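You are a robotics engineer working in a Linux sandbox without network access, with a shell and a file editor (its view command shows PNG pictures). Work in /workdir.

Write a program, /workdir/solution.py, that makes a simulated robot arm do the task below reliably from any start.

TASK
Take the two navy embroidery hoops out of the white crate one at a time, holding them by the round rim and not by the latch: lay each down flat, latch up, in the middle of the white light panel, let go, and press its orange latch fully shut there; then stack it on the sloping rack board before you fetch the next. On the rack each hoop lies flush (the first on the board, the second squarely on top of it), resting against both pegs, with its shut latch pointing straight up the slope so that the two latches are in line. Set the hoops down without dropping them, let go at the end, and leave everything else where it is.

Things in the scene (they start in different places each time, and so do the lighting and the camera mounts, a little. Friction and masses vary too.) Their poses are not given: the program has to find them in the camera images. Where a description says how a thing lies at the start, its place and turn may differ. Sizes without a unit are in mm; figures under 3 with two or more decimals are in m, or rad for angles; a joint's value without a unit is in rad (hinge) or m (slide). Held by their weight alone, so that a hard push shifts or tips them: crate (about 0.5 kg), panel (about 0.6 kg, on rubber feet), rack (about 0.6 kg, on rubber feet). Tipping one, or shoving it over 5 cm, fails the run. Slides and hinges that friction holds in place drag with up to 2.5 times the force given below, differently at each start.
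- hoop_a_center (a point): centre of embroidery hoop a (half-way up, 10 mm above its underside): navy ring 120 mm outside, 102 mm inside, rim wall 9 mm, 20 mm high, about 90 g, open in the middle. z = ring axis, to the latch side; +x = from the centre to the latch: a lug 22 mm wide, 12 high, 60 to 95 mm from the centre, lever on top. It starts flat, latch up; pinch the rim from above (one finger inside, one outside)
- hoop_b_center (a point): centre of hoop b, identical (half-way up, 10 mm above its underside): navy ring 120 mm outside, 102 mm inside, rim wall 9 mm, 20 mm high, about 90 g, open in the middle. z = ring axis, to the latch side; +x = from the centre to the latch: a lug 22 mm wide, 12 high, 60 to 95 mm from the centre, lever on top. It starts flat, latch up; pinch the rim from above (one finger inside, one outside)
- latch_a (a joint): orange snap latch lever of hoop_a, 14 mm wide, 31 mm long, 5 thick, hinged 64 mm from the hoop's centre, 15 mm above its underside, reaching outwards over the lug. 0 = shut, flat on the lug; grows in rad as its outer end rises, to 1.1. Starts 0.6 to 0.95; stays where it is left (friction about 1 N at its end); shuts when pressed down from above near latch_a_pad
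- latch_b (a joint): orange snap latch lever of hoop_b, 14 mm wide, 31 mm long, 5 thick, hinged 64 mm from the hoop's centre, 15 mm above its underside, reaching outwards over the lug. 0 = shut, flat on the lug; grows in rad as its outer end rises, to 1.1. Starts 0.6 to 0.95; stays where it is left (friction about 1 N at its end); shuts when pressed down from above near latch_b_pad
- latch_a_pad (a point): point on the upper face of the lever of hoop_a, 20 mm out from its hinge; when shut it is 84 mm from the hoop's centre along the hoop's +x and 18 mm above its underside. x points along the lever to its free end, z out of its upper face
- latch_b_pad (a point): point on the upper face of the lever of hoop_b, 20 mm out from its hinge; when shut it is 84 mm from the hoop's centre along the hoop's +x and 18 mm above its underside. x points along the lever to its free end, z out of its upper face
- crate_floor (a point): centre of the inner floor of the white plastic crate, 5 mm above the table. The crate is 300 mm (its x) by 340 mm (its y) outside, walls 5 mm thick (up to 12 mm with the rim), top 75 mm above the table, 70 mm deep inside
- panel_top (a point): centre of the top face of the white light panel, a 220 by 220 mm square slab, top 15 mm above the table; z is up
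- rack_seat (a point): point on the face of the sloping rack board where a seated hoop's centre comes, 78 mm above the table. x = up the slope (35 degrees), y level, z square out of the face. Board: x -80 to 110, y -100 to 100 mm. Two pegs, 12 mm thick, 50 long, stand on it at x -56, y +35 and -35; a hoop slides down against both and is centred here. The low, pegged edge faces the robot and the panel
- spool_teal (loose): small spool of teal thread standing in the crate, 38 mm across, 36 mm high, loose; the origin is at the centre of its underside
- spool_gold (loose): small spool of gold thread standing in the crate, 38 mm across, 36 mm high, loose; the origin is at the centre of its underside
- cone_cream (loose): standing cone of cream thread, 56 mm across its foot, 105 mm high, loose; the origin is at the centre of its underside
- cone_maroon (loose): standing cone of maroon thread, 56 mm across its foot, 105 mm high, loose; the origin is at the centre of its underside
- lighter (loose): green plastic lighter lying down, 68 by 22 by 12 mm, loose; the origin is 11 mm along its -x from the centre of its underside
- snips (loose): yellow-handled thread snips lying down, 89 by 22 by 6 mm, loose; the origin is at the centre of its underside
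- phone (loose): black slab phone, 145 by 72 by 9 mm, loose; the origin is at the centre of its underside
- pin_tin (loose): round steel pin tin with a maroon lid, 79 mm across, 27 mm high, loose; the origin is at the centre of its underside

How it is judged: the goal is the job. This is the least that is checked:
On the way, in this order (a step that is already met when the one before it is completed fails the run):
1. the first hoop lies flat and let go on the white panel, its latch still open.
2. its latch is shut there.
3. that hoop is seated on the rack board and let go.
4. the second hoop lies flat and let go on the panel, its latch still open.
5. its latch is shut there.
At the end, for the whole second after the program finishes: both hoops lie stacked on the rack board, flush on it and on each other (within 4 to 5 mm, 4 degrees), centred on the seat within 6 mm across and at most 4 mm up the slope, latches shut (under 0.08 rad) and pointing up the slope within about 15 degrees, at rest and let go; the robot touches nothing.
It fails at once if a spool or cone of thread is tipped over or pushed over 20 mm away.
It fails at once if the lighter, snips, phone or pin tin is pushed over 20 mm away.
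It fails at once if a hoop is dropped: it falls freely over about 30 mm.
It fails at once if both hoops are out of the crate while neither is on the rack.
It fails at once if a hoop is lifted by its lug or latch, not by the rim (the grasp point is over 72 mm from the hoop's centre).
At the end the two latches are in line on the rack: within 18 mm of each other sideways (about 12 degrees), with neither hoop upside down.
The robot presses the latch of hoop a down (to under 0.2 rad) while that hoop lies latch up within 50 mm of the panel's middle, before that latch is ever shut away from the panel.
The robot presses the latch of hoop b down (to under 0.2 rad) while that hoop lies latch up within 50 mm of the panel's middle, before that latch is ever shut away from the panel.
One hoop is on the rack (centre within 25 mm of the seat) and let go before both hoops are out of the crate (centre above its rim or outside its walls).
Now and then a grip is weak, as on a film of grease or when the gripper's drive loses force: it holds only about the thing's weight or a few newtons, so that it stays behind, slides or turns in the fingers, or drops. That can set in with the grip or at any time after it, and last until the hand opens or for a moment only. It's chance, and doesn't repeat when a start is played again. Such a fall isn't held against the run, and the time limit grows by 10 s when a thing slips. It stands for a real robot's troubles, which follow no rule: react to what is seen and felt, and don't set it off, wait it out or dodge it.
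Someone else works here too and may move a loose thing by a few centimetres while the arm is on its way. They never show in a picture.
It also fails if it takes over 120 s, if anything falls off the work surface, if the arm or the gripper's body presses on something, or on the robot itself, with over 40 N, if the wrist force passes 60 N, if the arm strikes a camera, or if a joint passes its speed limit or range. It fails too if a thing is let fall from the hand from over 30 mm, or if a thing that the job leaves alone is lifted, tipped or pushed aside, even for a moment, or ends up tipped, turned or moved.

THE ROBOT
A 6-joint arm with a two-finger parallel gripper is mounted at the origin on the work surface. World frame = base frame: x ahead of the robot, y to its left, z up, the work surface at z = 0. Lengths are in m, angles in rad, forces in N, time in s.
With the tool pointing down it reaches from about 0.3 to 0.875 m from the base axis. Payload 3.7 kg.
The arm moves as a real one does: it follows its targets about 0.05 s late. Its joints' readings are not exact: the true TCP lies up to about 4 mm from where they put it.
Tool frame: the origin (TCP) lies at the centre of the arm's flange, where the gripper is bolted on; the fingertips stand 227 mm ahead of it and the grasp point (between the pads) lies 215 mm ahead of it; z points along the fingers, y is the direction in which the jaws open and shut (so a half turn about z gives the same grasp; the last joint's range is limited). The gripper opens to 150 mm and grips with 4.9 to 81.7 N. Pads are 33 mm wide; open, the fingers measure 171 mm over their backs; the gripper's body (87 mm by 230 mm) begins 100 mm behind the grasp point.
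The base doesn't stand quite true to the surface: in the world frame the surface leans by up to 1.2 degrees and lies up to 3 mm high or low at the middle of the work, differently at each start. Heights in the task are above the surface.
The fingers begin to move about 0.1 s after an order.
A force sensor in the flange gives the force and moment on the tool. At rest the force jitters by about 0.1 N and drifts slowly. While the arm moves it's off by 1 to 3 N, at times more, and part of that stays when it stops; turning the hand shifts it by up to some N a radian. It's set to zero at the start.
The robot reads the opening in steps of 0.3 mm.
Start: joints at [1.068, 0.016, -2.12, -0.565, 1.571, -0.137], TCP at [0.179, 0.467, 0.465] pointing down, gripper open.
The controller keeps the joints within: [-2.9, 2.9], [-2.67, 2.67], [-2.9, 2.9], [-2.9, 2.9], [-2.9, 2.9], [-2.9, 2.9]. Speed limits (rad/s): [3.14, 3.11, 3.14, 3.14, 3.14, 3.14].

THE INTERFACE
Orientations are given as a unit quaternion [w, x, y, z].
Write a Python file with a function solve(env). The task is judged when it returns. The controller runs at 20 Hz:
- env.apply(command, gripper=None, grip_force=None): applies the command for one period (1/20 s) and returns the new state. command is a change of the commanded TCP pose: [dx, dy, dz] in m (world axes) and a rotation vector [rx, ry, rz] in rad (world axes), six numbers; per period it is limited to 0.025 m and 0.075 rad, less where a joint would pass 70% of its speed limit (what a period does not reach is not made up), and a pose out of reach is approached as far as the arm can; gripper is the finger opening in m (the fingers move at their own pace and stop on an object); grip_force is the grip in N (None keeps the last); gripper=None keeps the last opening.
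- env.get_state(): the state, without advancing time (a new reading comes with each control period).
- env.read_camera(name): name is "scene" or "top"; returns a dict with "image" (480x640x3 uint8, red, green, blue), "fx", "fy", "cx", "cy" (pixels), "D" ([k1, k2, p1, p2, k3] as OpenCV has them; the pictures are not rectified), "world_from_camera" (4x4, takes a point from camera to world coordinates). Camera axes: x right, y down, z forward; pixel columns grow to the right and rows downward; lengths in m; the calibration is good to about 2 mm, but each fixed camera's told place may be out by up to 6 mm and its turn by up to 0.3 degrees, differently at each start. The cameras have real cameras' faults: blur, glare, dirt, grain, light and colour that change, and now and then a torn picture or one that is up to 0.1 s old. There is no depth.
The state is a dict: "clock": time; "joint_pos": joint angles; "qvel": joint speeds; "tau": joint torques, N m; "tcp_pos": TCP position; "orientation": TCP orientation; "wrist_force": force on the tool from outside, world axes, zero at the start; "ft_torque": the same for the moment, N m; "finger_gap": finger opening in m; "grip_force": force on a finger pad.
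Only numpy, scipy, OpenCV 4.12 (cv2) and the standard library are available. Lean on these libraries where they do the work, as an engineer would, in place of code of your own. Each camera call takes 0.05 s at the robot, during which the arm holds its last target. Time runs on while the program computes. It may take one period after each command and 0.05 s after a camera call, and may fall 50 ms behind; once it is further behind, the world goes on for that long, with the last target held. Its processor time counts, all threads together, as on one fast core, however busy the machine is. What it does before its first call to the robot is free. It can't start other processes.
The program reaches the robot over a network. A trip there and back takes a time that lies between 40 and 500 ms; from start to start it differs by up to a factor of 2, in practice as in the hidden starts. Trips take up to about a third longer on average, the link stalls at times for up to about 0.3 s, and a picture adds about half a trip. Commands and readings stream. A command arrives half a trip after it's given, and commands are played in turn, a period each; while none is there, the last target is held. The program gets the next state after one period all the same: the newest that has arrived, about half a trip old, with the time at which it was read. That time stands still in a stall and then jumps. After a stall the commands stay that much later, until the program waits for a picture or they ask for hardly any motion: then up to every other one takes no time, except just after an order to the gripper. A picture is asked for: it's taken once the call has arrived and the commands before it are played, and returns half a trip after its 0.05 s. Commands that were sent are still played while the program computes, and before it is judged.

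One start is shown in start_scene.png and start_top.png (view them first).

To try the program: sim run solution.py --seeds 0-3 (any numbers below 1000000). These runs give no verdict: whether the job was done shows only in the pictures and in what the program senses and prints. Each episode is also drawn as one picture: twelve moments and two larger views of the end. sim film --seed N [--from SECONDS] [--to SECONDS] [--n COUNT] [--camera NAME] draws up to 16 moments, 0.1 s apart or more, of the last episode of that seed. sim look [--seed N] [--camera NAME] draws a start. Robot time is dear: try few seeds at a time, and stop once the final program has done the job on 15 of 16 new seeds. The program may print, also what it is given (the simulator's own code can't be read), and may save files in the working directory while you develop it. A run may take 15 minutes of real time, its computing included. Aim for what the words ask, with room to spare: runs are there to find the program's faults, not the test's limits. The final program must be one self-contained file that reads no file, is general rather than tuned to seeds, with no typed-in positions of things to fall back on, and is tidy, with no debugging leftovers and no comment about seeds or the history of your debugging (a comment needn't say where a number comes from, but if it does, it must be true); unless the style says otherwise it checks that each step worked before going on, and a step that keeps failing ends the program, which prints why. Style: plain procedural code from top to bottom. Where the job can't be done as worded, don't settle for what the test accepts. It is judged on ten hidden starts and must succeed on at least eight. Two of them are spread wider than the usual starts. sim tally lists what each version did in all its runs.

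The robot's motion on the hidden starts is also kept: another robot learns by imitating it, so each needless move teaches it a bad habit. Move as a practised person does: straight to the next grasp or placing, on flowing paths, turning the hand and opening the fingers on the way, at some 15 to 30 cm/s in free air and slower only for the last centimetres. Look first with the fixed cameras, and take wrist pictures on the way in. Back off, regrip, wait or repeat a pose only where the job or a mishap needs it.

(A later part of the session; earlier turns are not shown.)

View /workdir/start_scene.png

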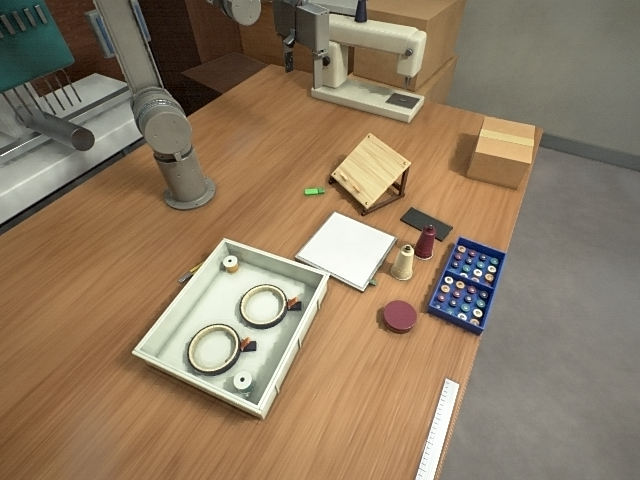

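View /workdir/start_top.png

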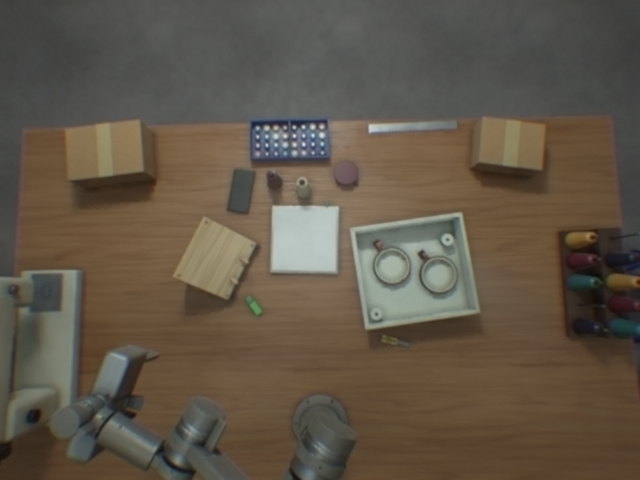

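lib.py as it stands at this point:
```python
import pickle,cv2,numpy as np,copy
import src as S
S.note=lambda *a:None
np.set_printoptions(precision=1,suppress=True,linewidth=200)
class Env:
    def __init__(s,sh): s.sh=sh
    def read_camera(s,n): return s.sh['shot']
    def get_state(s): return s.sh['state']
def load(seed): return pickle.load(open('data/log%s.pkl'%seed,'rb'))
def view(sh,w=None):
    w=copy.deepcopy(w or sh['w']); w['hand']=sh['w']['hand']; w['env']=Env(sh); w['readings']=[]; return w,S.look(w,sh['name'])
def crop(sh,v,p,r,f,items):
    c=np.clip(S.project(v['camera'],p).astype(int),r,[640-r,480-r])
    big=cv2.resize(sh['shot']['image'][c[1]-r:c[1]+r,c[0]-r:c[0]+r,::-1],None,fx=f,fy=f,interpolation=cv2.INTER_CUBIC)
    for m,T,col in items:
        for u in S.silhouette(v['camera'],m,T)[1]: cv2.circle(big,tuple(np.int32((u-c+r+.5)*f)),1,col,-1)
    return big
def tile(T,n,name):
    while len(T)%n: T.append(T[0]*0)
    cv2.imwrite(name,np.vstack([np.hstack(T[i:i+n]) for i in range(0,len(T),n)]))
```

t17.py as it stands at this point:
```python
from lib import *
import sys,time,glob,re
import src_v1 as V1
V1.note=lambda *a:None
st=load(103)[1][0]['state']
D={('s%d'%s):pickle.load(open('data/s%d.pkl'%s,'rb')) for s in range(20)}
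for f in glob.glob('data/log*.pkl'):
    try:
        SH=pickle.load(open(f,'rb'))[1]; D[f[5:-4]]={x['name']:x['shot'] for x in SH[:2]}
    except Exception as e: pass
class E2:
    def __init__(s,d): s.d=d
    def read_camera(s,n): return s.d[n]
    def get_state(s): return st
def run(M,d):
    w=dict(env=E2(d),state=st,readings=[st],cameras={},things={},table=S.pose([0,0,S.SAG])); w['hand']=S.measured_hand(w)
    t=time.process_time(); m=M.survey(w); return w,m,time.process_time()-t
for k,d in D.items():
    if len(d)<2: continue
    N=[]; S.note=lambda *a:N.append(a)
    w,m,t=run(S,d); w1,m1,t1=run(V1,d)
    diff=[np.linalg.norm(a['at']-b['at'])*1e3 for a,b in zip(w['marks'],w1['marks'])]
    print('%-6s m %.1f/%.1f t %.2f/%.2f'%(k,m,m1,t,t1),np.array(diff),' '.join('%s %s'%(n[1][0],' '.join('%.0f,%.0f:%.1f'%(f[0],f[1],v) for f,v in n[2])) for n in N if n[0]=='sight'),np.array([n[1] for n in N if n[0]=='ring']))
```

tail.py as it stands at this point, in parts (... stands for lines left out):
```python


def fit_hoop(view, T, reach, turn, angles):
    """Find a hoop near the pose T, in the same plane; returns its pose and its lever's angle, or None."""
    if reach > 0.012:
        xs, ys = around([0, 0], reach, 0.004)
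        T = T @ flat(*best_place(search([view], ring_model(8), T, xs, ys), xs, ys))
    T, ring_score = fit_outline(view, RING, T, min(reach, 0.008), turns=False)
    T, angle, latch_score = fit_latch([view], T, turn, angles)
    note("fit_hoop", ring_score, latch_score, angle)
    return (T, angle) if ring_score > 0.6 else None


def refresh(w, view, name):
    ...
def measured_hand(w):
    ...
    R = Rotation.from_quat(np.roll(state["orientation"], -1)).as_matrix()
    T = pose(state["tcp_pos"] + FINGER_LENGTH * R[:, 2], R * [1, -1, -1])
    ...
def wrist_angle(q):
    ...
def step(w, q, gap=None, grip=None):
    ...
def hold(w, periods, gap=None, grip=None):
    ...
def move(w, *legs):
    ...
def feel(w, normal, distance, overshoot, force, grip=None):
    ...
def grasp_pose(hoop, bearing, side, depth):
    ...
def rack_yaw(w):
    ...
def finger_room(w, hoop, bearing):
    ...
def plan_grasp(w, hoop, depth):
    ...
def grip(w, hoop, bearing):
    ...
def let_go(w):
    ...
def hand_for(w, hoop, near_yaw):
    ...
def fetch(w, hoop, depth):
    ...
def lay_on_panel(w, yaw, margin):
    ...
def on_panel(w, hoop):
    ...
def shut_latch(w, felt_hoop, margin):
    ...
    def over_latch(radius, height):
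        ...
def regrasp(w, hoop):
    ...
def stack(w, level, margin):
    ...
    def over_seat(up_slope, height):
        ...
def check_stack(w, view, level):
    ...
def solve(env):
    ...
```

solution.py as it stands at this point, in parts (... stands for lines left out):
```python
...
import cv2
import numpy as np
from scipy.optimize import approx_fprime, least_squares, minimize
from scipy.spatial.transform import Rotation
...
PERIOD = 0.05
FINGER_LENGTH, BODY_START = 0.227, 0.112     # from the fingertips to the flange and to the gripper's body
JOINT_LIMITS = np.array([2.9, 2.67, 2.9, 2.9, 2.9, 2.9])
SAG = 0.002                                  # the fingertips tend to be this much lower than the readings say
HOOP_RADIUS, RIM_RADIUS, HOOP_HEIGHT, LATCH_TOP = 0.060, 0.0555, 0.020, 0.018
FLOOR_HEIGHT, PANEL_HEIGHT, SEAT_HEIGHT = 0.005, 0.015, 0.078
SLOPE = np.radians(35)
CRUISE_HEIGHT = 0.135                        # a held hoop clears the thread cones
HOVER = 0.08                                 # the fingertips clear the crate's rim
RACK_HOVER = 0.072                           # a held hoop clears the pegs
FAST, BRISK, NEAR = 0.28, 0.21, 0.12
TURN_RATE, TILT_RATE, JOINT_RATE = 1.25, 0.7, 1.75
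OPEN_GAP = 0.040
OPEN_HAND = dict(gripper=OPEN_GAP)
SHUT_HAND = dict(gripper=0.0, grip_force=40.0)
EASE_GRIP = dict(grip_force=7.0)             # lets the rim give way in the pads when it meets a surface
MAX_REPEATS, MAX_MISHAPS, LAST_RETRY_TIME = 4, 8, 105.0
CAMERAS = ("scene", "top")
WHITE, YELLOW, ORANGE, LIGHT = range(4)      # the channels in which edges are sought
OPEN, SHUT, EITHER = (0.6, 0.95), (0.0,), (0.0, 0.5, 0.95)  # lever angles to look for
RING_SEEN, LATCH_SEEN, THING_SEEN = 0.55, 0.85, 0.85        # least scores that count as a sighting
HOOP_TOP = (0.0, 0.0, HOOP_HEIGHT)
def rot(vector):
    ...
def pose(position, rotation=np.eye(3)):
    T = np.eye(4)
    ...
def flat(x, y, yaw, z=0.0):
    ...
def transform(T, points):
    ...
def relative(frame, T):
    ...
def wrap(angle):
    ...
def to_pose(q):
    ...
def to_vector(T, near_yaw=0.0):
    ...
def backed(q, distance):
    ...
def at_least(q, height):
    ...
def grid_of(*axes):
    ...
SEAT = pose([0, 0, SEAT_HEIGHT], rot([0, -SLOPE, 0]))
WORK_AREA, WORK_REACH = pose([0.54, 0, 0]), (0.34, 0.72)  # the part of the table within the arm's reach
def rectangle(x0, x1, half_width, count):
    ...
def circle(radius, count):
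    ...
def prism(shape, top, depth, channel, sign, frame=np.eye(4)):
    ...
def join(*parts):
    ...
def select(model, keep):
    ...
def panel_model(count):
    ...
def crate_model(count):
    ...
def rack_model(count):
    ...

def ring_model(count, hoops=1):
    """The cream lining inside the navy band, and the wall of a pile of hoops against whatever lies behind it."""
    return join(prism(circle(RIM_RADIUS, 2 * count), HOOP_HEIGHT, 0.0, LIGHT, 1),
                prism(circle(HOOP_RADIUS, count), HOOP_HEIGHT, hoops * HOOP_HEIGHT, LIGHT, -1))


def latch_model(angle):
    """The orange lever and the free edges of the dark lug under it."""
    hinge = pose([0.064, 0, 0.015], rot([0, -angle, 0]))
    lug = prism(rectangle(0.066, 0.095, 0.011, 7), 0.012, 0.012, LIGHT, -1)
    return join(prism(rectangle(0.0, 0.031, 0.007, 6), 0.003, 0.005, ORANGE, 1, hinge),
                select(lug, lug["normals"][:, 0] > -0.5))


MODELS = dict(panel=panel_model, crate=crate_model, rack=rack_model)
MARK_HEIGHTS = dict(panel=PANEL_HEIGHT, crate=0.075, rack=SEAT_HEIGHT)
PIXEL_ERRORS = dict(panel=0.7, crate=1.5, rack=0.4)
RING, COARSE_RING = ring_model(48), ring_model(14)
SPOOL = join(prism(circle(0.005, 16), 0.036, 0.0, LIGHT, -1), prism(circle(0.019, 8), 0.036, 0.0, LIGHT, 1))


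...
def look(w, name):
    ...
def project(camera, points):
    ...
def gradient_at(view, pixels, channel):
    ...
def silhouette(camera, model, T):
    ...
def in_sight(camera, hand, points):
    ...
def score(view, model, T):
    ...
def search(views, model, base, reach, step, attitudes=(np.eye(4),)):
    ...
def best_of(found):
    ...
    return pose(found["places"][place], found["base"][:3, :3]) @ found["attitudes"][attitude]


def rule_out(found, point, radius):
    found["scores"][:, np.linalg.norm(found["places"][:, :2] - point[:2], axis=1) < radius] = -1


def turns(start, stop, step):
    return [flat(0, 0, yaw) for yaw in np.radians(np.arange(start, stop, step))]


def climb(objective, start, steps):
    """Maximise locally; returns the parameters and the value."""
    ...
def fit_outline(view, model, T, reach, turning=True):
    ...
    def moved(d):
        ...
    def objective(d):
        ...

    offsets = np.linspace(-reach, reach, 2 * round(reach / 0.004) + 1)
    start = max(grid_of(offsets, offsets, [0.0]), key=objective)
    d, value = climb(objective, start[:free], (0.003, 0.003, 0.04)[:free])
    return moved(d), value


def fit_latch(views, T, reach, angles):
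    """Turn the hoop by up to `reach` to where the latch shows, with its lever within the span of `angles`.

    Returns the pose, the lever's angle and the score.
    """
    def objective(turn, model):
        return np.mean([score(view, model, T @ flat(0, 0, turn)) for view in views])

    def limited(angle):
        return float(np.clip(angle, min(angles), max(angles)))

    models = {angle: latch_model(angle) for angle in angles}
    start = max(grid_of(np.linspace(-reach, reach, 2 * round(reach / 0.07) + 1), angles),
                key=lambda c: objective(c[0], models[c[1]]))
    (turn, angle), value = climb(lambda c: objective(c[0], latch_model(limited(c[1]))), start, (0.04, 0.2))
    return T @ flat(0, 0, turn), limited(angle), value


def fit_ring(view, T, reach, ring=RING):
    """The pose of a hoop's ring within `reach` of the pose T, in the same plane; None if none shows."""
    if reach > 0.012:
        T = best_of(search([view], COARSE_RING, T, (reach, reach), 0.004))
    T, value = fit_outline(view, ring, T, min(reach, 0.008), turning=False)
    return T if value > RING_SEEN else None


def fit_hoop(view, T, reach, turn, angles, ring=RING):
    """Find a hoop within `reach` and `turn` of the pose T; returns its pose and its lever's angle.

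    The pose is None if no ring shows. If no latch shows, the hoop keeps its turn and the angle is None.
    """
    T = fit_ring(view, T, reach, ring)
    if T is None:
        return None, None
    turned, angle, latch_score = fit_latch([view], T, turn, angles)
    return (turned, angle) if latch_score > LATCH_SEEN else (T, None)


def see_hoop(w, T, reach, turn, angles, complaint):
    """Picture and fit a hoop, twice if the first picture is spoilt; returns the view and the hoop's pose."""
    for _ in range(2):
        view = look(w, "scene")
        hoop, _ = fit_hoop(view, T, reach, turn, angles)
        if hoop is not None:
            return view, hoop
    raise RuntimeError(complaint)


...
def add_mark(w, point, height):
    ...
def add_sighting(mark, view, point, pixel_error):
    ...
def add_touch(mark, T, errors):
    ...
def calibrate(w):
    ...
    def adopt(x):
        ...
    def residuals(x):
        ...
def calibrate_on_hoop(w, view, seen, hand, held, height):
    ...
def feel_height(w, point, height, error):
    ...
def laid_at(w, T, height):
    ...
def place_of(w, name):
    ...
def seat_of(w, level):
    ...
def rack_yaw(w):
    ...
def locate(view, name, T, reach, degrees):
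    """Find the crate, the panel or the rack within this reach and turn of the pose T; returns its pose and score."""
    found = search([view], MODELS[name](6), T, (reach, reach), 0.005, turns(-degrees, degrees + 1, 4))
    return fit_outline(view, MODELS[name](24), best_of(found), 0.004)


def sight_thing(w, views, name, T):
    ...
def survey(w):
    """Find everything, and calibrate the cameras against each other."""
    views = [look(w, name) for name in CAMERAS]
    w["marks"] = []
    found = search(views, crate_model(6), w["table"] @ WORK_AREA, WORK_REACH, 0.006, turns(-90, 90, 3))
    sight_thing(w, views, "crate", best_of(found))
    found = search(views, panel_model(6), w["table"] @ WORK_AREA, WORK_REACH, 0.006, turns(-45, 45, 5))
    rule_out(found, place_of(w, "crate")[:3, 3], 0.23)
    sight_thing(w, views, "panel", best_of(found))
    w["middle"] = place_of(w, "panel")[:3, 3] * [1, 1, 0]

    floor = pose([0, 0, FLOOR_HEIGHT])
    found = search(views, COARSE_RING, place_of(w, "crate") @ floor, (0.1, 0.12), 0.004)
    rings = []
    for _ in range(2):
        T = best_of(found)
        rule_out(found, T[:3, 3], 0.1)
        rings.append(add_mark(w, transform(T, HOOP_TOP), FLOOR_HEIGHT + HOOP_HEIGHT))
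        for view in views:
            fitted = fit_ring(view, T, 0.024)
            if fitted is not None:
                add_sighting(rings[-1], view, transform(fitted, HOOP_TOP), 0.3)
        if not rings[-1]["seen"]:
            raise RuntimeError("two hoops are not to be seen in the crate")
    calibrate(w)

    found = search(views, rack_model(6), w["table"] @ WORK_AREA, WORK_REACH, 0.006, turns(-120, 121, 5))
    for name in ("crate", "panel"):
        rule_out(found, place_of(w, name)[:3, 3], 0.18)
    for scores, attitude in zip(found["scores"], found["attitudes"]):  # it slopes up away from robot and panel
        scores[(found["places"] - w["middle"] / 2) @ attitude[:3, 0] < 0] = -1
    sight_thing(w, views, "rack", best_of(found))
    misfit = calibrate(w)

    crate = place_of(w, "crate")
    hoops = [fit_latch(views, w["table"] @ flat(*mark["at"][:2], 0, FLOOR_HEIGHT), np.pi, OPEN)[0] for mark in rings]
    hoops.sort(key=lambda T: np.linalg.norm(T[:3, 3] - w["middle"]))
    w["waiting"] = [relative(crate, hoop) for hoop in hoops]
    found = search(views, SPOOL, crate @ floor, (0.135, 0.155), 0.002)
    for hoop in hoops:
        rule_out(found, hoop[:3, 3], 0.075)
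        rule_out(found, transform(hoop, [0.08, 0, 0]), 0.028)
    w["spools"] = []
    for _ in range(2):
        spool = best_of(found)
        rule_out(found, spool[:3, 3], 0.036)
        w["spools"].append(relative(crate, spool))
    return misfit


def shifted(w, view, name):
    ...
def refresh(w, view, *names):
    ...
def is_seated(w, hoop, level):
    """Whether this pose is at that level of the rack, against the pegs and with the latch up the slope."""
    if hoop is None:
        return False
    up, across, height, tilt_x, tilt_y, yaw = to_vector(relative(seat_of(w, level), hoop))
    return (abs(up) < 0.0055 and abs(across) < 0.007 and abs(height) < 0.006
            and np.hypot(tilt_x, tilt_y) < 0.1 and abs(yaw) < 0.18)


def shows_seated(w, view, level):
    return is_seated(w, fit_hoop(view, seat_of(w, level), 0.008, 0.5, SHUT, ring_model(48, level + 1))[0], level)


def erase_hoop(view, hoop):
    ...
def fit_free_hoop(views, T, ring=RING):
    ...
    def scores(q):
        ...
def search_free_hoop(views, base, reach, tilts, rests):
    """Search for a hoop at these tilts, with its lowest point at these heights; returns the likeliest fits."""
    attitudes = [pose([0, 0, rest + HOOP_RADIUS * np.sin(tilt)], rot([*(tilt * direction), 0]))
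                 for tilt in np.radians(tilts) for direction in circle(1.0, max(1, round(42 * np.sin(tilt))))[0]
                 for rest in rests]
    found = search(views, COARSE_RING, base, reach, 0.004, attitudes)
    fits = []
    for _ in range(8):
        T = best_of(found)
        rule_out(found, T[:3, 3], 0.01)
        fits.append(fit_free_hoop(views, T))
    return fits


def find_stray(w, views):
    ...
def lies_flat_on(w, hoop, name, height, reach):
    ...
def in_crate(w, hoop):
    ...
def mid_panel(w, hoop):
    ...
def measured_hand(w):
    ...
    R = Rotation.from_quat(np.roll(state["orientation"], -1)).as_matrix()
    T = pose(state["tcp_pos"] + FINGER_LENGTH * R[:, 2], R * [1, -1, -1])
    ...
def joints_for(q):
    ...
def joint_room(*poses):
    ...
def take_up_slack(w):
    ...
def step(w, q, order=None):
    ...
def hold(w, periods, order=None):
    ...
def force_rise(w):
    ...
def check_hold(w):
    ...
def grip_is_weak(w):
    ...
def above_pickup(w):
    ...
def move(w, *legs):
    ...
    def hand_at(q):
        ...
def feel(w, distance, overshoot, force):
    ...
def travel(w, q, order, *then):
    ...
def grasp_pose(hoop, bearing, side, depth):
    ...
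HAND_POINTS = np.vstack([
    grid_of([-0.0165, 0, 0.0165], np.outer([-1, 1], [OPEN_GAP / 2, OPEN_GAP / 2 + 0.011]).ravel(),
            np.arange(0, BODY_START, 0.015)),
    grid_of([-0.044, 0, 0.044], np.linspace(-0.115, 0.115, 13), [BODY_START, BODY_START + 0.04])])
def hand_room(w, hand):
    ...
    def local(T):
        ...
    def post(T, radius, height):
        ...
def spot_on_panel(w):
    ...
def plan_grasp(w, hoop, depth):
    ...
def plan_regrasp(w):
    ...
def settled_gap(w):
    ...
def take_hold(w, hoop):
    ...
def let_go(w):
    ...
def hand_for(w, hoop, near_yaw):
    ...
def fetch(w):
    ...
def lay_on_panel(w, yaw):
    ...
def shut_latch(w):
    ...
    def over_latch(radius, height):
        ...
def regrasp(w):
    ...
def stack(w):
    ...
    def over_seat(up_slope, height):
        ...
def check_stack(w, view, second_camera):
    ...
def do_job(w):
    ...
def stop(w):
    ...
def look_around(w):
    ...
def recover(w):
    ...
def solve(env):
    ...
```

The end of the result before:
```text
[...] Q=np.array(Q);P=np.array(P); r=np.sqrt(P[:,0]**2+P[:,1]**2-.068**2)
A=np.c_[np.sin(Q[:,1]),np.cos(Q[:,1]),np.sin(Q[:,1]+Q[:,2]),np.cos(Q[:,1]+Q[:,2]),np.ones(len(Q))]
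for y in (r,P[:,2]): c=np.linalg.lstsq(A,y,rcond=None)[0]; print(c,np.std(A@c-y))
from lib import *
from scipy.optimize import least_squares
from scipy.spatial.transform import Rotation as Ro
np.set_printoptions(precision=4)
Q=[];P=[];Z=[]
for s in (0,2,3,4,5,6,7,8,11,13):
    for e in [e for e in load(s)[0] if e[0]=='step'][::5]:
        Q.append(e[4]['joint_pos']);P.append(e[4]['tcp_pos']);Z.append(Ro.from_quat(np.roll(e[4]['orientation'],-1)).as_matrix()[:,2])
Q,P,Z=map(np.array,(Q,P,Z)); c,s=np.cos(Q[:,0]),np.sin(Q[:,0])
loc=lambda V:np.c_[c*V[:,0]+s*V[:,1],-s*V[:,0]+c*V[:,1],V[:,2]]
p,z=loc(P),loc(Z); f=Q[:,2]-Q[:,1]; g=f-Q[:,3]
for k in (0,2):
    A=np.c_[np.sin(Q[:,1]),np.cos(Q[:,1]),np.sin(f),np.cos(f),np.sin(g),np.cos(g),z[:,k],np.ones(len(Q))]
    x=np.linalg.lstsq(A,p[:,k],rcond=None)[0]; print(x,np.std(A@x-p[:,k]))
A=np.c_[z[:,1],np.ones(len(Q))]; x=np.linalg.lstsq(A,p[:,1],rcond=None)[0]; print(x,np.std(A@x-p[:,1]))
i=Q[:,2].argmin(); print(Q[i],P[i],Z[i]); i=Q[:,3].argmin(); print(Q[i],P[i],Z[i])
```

```bash
cd /workdir && grep sight data/out110.txt; cat > t18.py <<'E'
from lib import *
T=[]
A=np.radians(np.arange(-21,22,3))
print(np.degrees(A))
for s in (110,103,12,14,15,10,3,7,8,0,5,13):
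    L,SH=load(s); sh=SH[-1] if s!=110 else SH[-3]
    if 'things' not in sh['w']: continue
    w,v=view(sh); seat=S.seat_of(w,1); R=S.fit_ring(v,seat,.008,S.ring_model(48,2))
    if R is None: print(s,None); continue
    m=S.latch_model(0.); lev=S.select(m,m['channel']==S.ORANGE)
    low=dict(m,points=m['points']-[0,0,.02])
    for nm,mm in (('all',m),('lever',lev),('pile',S.join(m,low))):
        print(s,nm.ljust(6),np.array([S.score(v,mm,R@S.flat(0,0,a)) for a in A]))
    T.append(crop(sh,v,S.transform(R,[.05,0,.01]),30,6,[(lev,R,(0,255,0))]))
tile(T,4,'z1.png')
E
python3 t18.py
```

View /workdir/z1.png

```text
      0.57 sight crate [(array([ 2.96, -5.42,  0.36]), np.float64(1.74)), (array([-13.62,   1.53,   0.72]), np.float64(1.9))]
      0.57 sight panel [(array([  7.26, -10.65,   0.16]), np.float64(1.28)), (array([-6.24,  1.54, -0.53]), np.float64(2.05))]
      0.57 sight rack [(array([ 1.24, -2.23,  2.02]), np.float64(2.33)), (array([-4.14, -1.33,  1.39]), np.float64(2.17))]
[-21. -18. -15. -12.  -9.  -6.  -3.   0.   3.   6.   9.  12.  15.  18.  21.]
110 all    [ 0.3  0.4  0.7  1.   0.9  0.7  0.8  0.7  0.3 -0.1 -0.4 -0.4 -0.2 -0.2 -0.1]
110 lever  [ 0.3  0.3  0.3  0.4  0.6  0.8  1.   0.8  0.3 -0.1 -0.5 -0.5 -0.3 -0.2 -0.1]
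110 pile   [ 0.1  0.2  0.5  0.7  0.7  0.7  0.9  0.8  0.5  0.3  0.2  0.1  0.1 -0.1 -0.1]
103 all    [ 0.4  0.3  0.4  0.6  0.7  0.6  0.6  0.5  0.3 -0.1 -0.2 -0.4 -0.4 -0.4 -0.2]
103 lever  [ 0.1  0.   0.2  0.4  0.5  0.5  0.5  0.1 -0.1 -0.3 -0.3 -0.3 -0.3 -0.2 -0.2]
103 pile   [ 0.3  0.3  0.4  0.6  0.7  0.8  0.8  0.7  0.6  0.5  0.3  0.2  0.1 -0.1 -0.1]
12 all    [-0.1  0.   0.3  0.7  0.9  0.8  0.9  1.1  1.   0.7  0.3 -0.  -0.1 -0.  -0. ]
12 lever  [-0.5 -0.5 -0.4 -0.2  0.2  0.7  1.2  1.5  1.5  1.2  0.7  0.3  0.1 -0.  -0. ]
12 pile   [-0.1 -0.   0.2  0.4  0.5  0.5  0.6  0.9  0.9  0.6  0.4  0.4  0.3  0.2  0.1]
14 all    [-0.   0.1  0.5  0.7  0.5  0.6  0.8  0.9  0.5  0.1 -0.1 -0.1 -0.1 -0.1 -0. ]
14 lever  [-0.3 -0.3 -0.2 -0.   0.4  0.9  1.3  1.4  1.1  0.5  0.1 -0.1 -0.2 -0.1 -0. ]
14 pile   [-0.   0.   0.3  0.4  0.4  0.5  0.8  0.7  0.5  0.4  0.3  0.3  0.1 -0.  -0. ]
15 all    [ 0.3  0.4  0.6  0.6  0.5  0.4  0.7  1.1  1.1  0.7  0.3 -0.1 -0.1 -0.1 -0.1]
15 lever  [ 0.2  0.2  0.  -0.   0.2  0.6  1.2  1.5  1.4  1.1  0.6  0.2 -0.1 -0.2 -0.2]
15 pile   [0.1 0.2 0.4 0.5 0.4 0.4 0.7 0.9 0.8 0.5 0.4 0.4 0.4 0.3 0.1]
10 all    [ 0.1  0.   0.3  0.6  0.8  0.9  0.9  0.9  0.8  0.5  0.1 -0.1 -0.1 -0.  -0. ]
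10 lever  [-0.4 -0.4 -0.4 -0.1  0.3  0.8  1.2  1.3  1.2  0.8  0.4  0.2  0.  -0.1 -0.1]
10 pile   [0.1 0.  0.2 0.4 0.5 0.6 0.6 0.8 0.8 0.6 0.4 0.3 0.3 0.2 0.1]
3 all    [-0.   0.1  0.5  0.7  0.6  0.7  0.9  1.   0.7  0.2 -0.1 -0.2 -0.1 -0.1 -0.1]
3 lever  [-0.4 -0.4 -0.3 -0.   0.4  0.9  1.2  1.3  1.   0.6  0.2 -0.1 -0.2 -0.1 -0.1]
3 pile   [-0.1  0.1  0.3  0.4  0.4  0.6  0.9  0.9  0.6  0.5  0.4  0.3  0.2 -0.  -0.1]
7 all    [-0.1 -0.1  0.2  0.6  0.6  0.7  0.9  1.1  0.9  0.3 -0.  -0.  -0.  -0.   0. ]
7 lever  [-0.5 -0.5 -0.4 -0.2  0.2  0.8  1.3  1.4  1.1  0.6  0.2 -0.1 -0.2 -0.1  0. ]
7 pile   [-0.1 -0.1  0.1  0.3  0.3  0.5  0.7  0.9  0.7  0.5  0.4  0.4  0.2  0.  -0. ]
8 all    [ 0.2  0.4  0.6  0.8  0.7  0.8  1.   1.2  1.1  0.7  0.3 -0.1 -0.2 -0.3 -0.4]
8 lever  [-0.2 -0.2 -0.2  0.1  0.5  1.   1.3  1.4  1.2  0.8  0.4 -0.  -0.3 -0.4 -0.4]
8 pile   [-0.   0.1  0.3  0.4  0.4  0.5  0.7  0.9  0.9  0.7  0.5  0.4  0.4  0.3  0.2]
0 all    [-0.1 -0.1  0.1  0.3  0.6  0.8  0.9  1.1  0.9  0.6  0.2 -0.1 -0.2 -0.1 -0.2]
0 lever  [-0.5 -0.6 -0.5 -0.3  0.1  0.7  1.2  1.5  1.3  1.   0.5  0.1 -0.2 -0.2 -0.2]
0 pile   [-0.1 -0.1  0.   0.2  0.3  0.4  0.6  0.8  0.8  0.7  0.5  0.4  0.3  0.1 -0.1]
5 all    [-0.2 -0.3 -0.2  0.1  0.5  0.8  0.9  1.1  0.9  0.6  0.2 -0.1 -0.1 -0.1 -0.1]
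5 lever  [-0.5 -0.7 -0.8 -0.6 -0.2  0.4  1.1  1.4  1.4  1.   0.6  0.2 -0.  -0.1 -0. ]
5 pile   [-0.1 -0.1 -0.1  0.   0.2  0.3  0.5  0.7  0.8  0.7  0.5  0.4  0.3  0.1 -0. ]
13 all    [ 0.1  0.3  0.5  0.6  0.7  0.8  0.9  1.   1.   0.7  0.4  0.1 -0.  -0.   0.1]
13 lever  [-0.4 -0.4 -0.3 -0.1  0.5  0.9  1.3  1.4  1.4  1.1  0.7  0.4  0.2  0.2  0.2]
13 pile   [-0.1  0.1  0.2  0.3  0.4  0.5  0.7  0.8  0.8  0.7  0.5  0.5  0.4  0.4  0.3]
```

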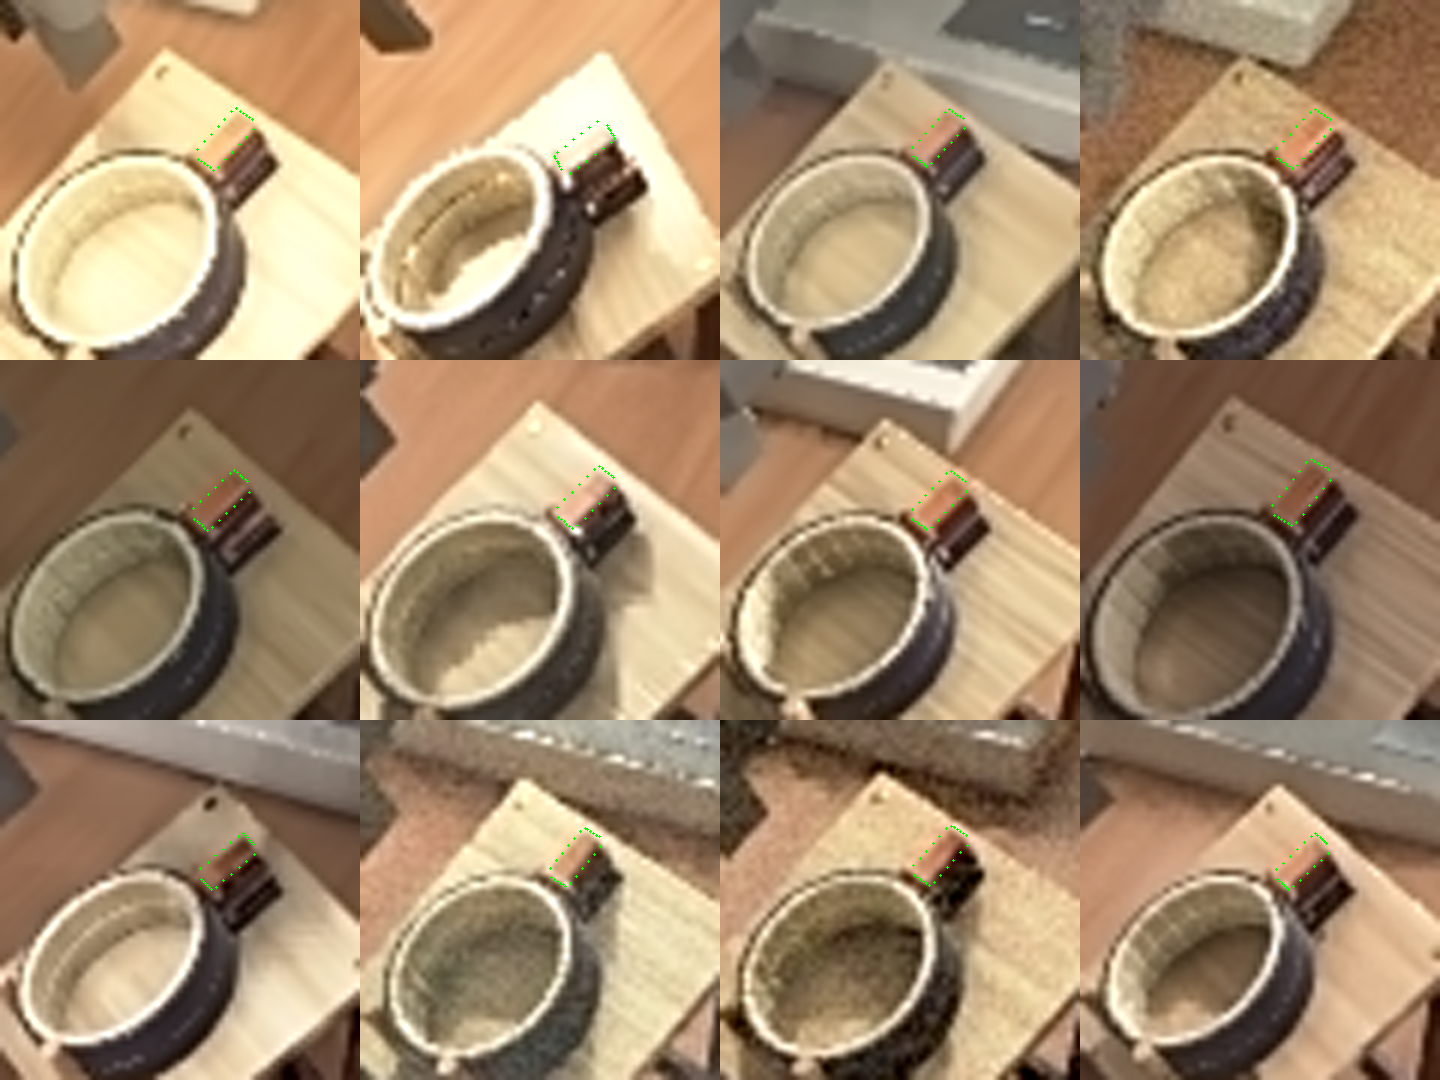

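```bash
cd /workdir && python3 - <<'E'
s=open('src.py').read()
old=s[s.index("def latch_model(angle):"):s.index("MODELS = dict(")]
new='''def lever_model(angle):
    hinge = pose([0.064, 0, 0.015], rot([0, -angle, 0]))
    return prism(rectangle(0.0, 0.031, 0.007, 6), 0.003, 0.005, ORANGE, 1, hinge)


def latch_model(angle):
    """The orange lever and the free edges of the dark lug under it."""
    lug = prism(rectangle(0.066, 0.095, 0.011, 7), 0.012, 0.012, LIGHT, -1)
    return join(lever_model(angle), select(lug, lug["normals"][:, 0] > -0.5))


'''
s=s.replace(old,new)
s=s.replace("def fit_latch(views, T, reach, angles):","def fit_latch(views, T, reach, angles, outline=latch_model):")
s=s.replace("models = {angle: latch_model(angle) for angle in angles}","models = {angle: outline(angle) for angle in angles}")
s=s.replace("objective(c[0], latch_model(limited(c[1])))","objective(c[0], outline(limited(c[1])))")
s=s.replace("def fit_hoop(view, T, reach, turn, angles, ring=RING):","def fit_hoop(view, T, reach, turn, angles):").replace("    T = fit_ring(view, T, reach, ring)\n","    T = fit_ring(view, T, reach)\n")
s=s.replace('''    if hoop is None:
        return False
    up, across,''','''    up, across,''')
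s=s.replace('''    return is_seated(w, fit_hoop(view, seat_of(w, level), 0.008, 0.5, SHUT, ring_model(48, level + 1))[0], level)
''','''    hoop = fit_ring(view, seat_of(w, level), 0.008, ring_model(48, level + 1))
    if hoop is None:
        return False
    turned, _, value = fit_latch([view], hoop, 0.5, SHUT, lever_model)  # the lugs of a pile look like one
    return is_seated(w, turned if value > LATCH_SEEN else hoop, level)
''')
s=s.replace('''    return fit_outline(view, MODELS[name](24), best_of(found), 0.004)
''','''    return max((fit_outline(view, MODELS[name](24), peak, 0.004) for peak in peaks_of(found, 2, 0.015)),
               key=lambda fit: fit[1])
''')
s=s.replace('''def turns(start''','''def peaks_of(found, count, spacing):
    """The best poses that lie at least `spacing` apart."""
    peaks = []
    for _ in range(count):
        peaks.append(best_of(found))
        rule_out(found, peaks[-1][:3, 3], spacing)
    return peaks


def turns(start''')
s=s.replace('''    for _ in range(2):
        T = best_of(found)
        rule_out(found, T[:3, 3], 0.1)
        rings.append''','''    for T in peaks_of(found, 2, 0.1):
        rings.append''')
s=s.replace('''    w["spools"] = []
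    for _ in range(2):
        spool = best_of(found)
        rule_out(found, spool[:3, 3], 0.036)
        w["spools"].append(relative(crate, spool))
''','''    w["spools"] = [relative(crate, spool) for spool in peaks_of(found, 2, 0.036)]
''')
s=s.replace('''    fits = []
    for _ in range(8):
        T = best_of(found)
        rule_out(found, T[:3, 3], 0.01)
        fits.append(fit_free_hoop(views, T))
    return fits
''','''    return [fit_free_hoop(views, T) for T in peaks_of(found, 8, 0.01)]
''')
open('src.py','w').write(s)
E
cat > t19.py <<'E'
from lib import *
import time
A=np.radians(np.arange(-36,37,4)); print(np.degrees(A))
for s in (110,103,12,14,15,10,3,7,8,0,5,13):
    L,SH=load(s)
    for sh in SH[2:]:
        w=sh['w']
        if w.get('held') is not None and np.hypot(*w['hand'][3:5])>.3:
            w,v=view(sh); R=S.fit_ring(v,S.to_pose(w['hand'])@w['held'],.008)
            if R is None: continue
            print(s,w.get('stacked'),np.array([S.score(v,S.latch_model(0),R@S.flat(0,0,a)) for a in A]))
N=[];S.note=lambda *a:N.append(a)
for s in (110,103,12,14,15,10,3,7,8,0,5,13):
    L,SH=load(s); sh=SH[-1] if s!=110 else SH[-3]; w,v=view(sh); N.clear()
    ok=S.shows_seated(w,v,1); t=time.process_time(); S.shifted(w,v,'crate'); t=time.process_time()-t
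    print(s,ok,np.array(N[1][2:]),N[-1][2],round(N[-1][3],2),round(t,3))
L,SH=load(110); w,v=view(SH[-2]); S.shifted(w,v,'crate'); print(N[-1])
E
python3 t19.py; python3 t17.py | cut -c1-140 | grep -E '^(s|log1[01][03])'
```

```text
[-36. -32. -28. -24. -20. -16. -12.  -8.  -4.   0.   4.   8.  12.  16.  20.  24.  28.  32.  36.]
110 0 [-0.5 -0.4 -0.2 -0.1 -0.1  0.   0.2  0.2  0.2  0.4  0.1 -0.3 -0.3 -0.2 -0.3 -0.1  0.1  0.4  0.4]
110 1 [-0.2 -0.4 -0.3 -0.2 -0.2 -0.1  0.2  0.2  0.3  0.6  0.2 -0.3 -0.3 -0.3 -0.2 -0.   0.2  0.4  0.4]
103 0 [-0.1 -0.2 -0.4 -0.4 -0.1  0.1  0.3  0.5  0.7  1.1  0.8  0.3  0.1  0.1  0.1  0.1  0.  -0.  -0.1]
103 1 [-0.1 -0.2 -0.4 -0.4 -0.2  0.1  0.2  0.4  0.7  1.1  0.9  0.4  0.2  0.1  0.   0.   0.  -0.1 -0.1]
12 0 [ 0.   0.1  0.  -0.2 -0.3 -0.   0.3  0.6  0.8  1.1  0.8  0.1 -0.3 -0.3 -0.2 -0.1 -0.1 -0.1 -0.1]
12 1 [-0.  -0.1 -0.1 -0.2 -0.3 -0.1  0.3  0.6  0.7  1.1  0.9  0.2 -0.2 -0.3 -0.2 -0.2 -0.1 -0.1 -0.1]
14 0 [-0.3  0.   0.2  0.1 -0.  -0.   0.2  0.4  0.6  1.   0.8  0.2 -0.1 -0.1 -0.1  0.2  0.2  0.   0.1]
14 1 [ 0.  -0.2 -0.1 -0.  -0.2 -0.2  0.1  0.2  0.5  0.9  0.9  0.3 -0.   0.   0.   0.2  0.1 -0.   0.1]
15 0 [ 0.  -0.1 -0.3 -0.5 -0.4 -0.2  0.2  0.4  0.6  0.8  0.5  0.1 -0.2 -0.1  0.   0.1  0.2  0.3  0.3]
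15 1 [-0.2 -0.2 -0.3 -0.5 -0.5 -0.3  0.1  0.4  0.6  0.8  0.4  0.  -0.2 -0.1  0.1  0.2  0.2  0.2  0.3]
10 0 [-0.3 -0.3 -0.3 -0.2 -0.2 -0.1 -0.   0.2  0.4  0.7  0.4 -0.1 -0.6 -0.4 -0.   0.2  0.2  0.3  0.3]
10 1 [ 0.2 -0.3 -0.5 -0.6 -0.4 -0.2 -0.   0.2  0.4  0.8  0.6 -0.  -0.5 -0.5 -0.1  0.2  0.2  0.3  0.4]
3 0 [-0.1  0.   0.1 -0.  -0.1 -0.   0.2  0.5  0.9  1.3  1.   0.4  0.1  0.1  0.2  0.3  0.4  0.5  0.5]
3 1 [-0.1 -0.2 -0.1 -0.1 -0.2 -0.1  0.1  0.4  0.8  1.3  1.2  0.6  0.1  0.1  0.2  0.3  0.4  0.6  0.4]
7 0 [-0.1 -0.   0.  -0.  -0.2 -0.1  0.   0.1  0.6  0.9  0.6 -0.  -0.1 -0.  -0.1 -0.   0.1  0.2  0.4]
7 1 [ 0.3 -0.1 -0.2 -0.1 -0.2 -0.3 -0.   0.1  0.4  1.   0.8  0.1 -0.1 -0.1 -0.1 -0.   0.1  0.3  0.5]
8 0 [-0.1 -0.2 -0.4 -0.5 -0.4 -0.2  0.2  0.8  1.   1.2  1.   0.5  0.1 -0.   0.1  0.2  0.3  0.3  0.3]
8 1 [-0.4 -0.3 -0.4 -0.6 -0.5 -0.2  0.2  0.5  0.9  1.2  1.   0.5  0.1 -0.1  0.1  0.2  0.3  0.3  0.4]
0 0 [-0.3 -0.1 -0.1 -0.1 -0.1 -0.1  0.2  0.5  0.6  0.8  0.6  0.2 -0.3 -0.3  0.2  0.4  0.3  0.3  0.5]
0 1 [-0.2 -0.2 -0.1 -0.1 -0.1 -0.1  0.1  0.4  0.6  0.8  0.8  0.5 -0.  -0.1  0.2  0.3  0.2  0.2  0.4]
0 1 [-0.2 -0.1 -0.  -0.1 -0.1 -0.1  0.1  0.4  0.6  0.9  0.9  0.5  0.1 -0.   0.3  0.4  0.2  0.2  0.3]
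5 0 [-0.2 -0.1 -0.  -0.2 -0.2 -0.   0.1  0.3  0.6  0.7  0.6  0.2 -0.3 -0.4 -0.2  0.   0.2  0.2  0.4]
5 1 [ 0.3  0.  -0.2 -0.4 -0.3 -0.1  0.2  0.5  0.6  0.9  0.7  0.1 -0.2 -0.2 -0.1  0.1  0.3  0.5  0.6]
13 0 [ 0.1 -0.1 -0.4 -0.5 -0.3 -0.1  0.2  0.5  0.7  0.9  0.7  0.4  0.1 -0.   0.1  0.3  0.4  0.4  0.4]
13 1 [ 0.  -0.  -0.2 -0.4 -0.2 -0.1  0.2  0.5  0.7  0.9  0.8  0.4  0.1 -0.   0.1  0.3  0.3  0.3  0.3]
110 True [ 0.7 -0.2  0.  -2.8] [ 0.8 -2.3  0.1] 1.67 0.013
103 True [-1.3 -0.7  0.   0. ] [ 0.4 -0.5 -0.1] 1.64 0.014
12 True [-0.6  1.5  0.   0.9] [ 2.6 -2.2  0.1] 2.05 0.015
14 True [ 0.5  1.7  0.  -1.4] [ 0.9 -1.4  0. ] 2.24 0.014
15 True [1.1 2.4 0.  1.1] [ 1.  -3.  -0.1] 1.74 0.014
10 True [ 0.5  0.9  0.  -0. ] [-0.1 -6.3  0. ] 1.77 0.015
3 True [ 0.   1.3  0.  -1.2] [ 0.9 -4.8  0.1] 2.29 0.012
7 True [ 0.8  0.8  0.  -0.6] [ 1.9 -1.1 -0.1] 1.69 0.014
8 True [ 0.   1.5  0.  -0.8] [-1.1 -0.7  0.1] 2.14 0.016
0 True [2.2 0.5 0.  0.4] [-0.4 -2.2 -0.2] 2.08 0.013
5 True [1.3 0.1 0.  1.3] [-0.1 -4.  -0.1] 2.12 0.013
13 True [ 1.4 -3.1  0.   0.5] [-0.3 -0.4 -0.1] 2.06 0.012
('refresh', 'crate', array([ 0.8, -2.3,  0.1]), np.float64(1.6745012218703215))
s0     m 1.3/1.3 t 0.54/0.48 [0.4 0.1 0.1 0.  0.1] c -1,-1:1.6 8,11:1.6 p -2,4:2.1 7,-5:1.6 r 4,4:2.0 -3,-5:1.9 [1.9 1.3 1.7 1.3]
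s1     m 1.2/1.2 t 0.53/0.49 [0.  0.  0.  0.  0.1] c 1,-2:1.6 1,-0:1.7 p 5,-6:1.9 -2,1:2.0 r 1,3:2.1 2,5:1.9 [1.8 1.4 1.8 1.3]
s2     m 1.2/1.2 t 0.54/0.49 [0.1 0.1 0.1 0.1 0.1] c -0,-1:1.9 4,1:1.8 p -3,-2:2.0 6,-7:2.0 r 2,3:2.0 1,-3:1.9 [1.8 1.3 1.8 1.3]
s3     m 1.1/1.3 t 0.53/0.49 [0.4 3.4 0.3 0.3 0.2] c 1,-2:1.9 -3,5:1.6 p -2,4:1.6 -0,-1:1.7 r -1,-4:1.9 6,-1:1.5 [1.7 1.1 1.6 1.2]
s4     m 0.9/0.9 t 0.54/0.49 [0.1 0.1 0.1 0.1 0.1] c -2,-1:1.6 6,1:1.8 p 3,6:1.6 6,-3:2.1 r 0,4:2.2 0,2:2.0 [1.5 1.  1.7 1. ]
s5     m 1.8/1.8 t 0.52/0.45 [0.1 0.1 0.1 0.1 0.1] c 4,-0:2.1 -1,14:1.4 p -2,1:2.4 0,-3:1.6 r -2,3:2.1 -2,-3:1.8 [1.6 1.2 1.8 1.3]
s6     m 0.7/0.7 t 0.49/0.45 [0.1 0.1 0.1 0.  0.1] c -1,1:1.9 -2,-2:1.8 p 4,4:2.0 0,-5:2.0 r -1,1:2.0 -2,-1:2.1 [1.8 1.2 1.8 1.1]
s7     m 1.1/1.1 t 0.51/0.46 [0.1 0.2 0.1 0.1 0.1] c -3,-1:1.7 -7,1:1.7 p 0,1:1.6 2,-5:2.0 r 1,-0:2.1 -3,-1:2.1 [1.8 1.2 1.8 1.1]
s8     m 0.6/0.6 t 0.50/0.46 [0.1 0.  0.  0.  0.1] c 4,0:2.0 0,3:1.8 p 1,-0:1.8 -5,0:2.0 r -4,-4:2.2 0,3:2.0 [1.8 1.  1.8 1. ]
s9     m 0.9/0.9 t 0.52/0.47 [0.1 0.1 0.1 0.  0.1] c -2,-3:1.9 3,-5:1.9 p -5,-2:2.4 7,-9:2.0 r 0,-2:2.2 3,-2:2.0 [1.8 1.4 1.9 1.5]
s10    m 1.2/0.8 t 0.49/0.45 [4.5 0.  0.1 0.1 0. ] c 1,-10:1.7 -2,-6:1.9 p 1,3:2.3 -1,-5:2.0 r -1,3:2.2 -1,1:2.1 [1.9 1.3 1.7 1.1]
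s11    m 0.5/1.0 t 0.49/0.46 [1.7 0.2 0.2 0.2 0.1] c 3,0:2.2 -3,7:1.1 p -0,1:1.8 -5,3:1.7 r 2,-2:2.1 5,3:1.6 [1.4 0.7 1.7 0.9]
s12    m 1.2/1.2 t 0.51/0.47 [0.  0.1 0.1 0.  0. ] c -0,-4:2.1 -10,8:1.6 p 3,-6:1.7 -0,-0:2.0 r -4,-7:1.8 6,3:2.1 [1.8 0.9 1.8 0.9]
s13    m 0.6/0.5 t 0.51/0.47 [0.1 0.1 0.1 0.  0.1] c -3,-3:2.1 4,-3:1.7 p -1,1:1.9 6,2:1.8 r 0,12:2.0 1,9:0.8 [1.8 1.2 1.6 1. ]
s14    m 1.0/1.0 t 0.50/0.45 [0.2 0.2 0.1 0.  0.1] c 1,-4:2.2 2,2:1.7 p -0,1:1.6 0,-4:1.9 r -1,-3:2.2 1,3:1.8 [2.1 1.1 2.  0.9]
s15    m 1.0/1.0 t 0.50/0.46 [0.3 0.1 0.  0.1 0. ] c 3,-1:1.4 -7,10:1.7 p -2,-1:1.6 -2,4:2.1 r 2,-3:2.2 -0,-1:2.0 [1.8 0.9 1.6 0.9]
s16    m 1.0/1.1 t 0.50/0.46 [  0.    0.  160.  160.    0.2] c 2,2:2.0 -5,1:1.6 p 3,3:1.6 -2,-8:2.0 r -4,-5:1.8 0,1:2.0 [1.9 0.9 1.8 0.9]
s17    m 1.9/1.9 t 0.51/0.46 [0.  0.1 0.1 0.1 0.1] c 7,-9:2.0 -2,3:1.8 p 4,-2:2.3 -2,1:1.8 r 0,3:2.1 -2,-1:1.9 [1.5 1.2 1.8 1.4]
s18    m 1.0/1.0 t 0.49/0.46 [0.  0.1 0.  0.  0.1] c 0,1:1.6 -4,-4:1.8 p 2,1:1.4 -1,-0:1.9 r -1,-0:2.1 -2,2:2.0 [1.8 1.4 1.6 1.2]
s19    m 1.1/1.0 t 0.52/0.47 [0.1 0.2 0.1 0.  0.1] c -1,-7:1.6 5,8:1.9 p -6,2:2.0 4,2:2.0 r 0,-1:2.2 -2,-0:2.1 [1.8 0.9 1.8 0.8]
log103 m 1.7/2.8 t 0.53/0.46 [25.7  2.3  6.5  7.2  4.5] c -0,-27:1.9 3,-4:2.0 p 3,-7:1.6 3,11:2.1 r 1,-5:2.1 2,-1:1.8 [1.8 1.4 1.8 1.4]
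log110 m 1.6/1.6 t 0.50/0.45 [0.1 0.  0.  0.1 0.1] c 3,-5:1.7 -14,2:1.9 p 7,-10:1.3 -6,2:2.0 r 1,-3:2.3 -4,-1:2.2 [1.7 0.9 1.7 0.8]
```

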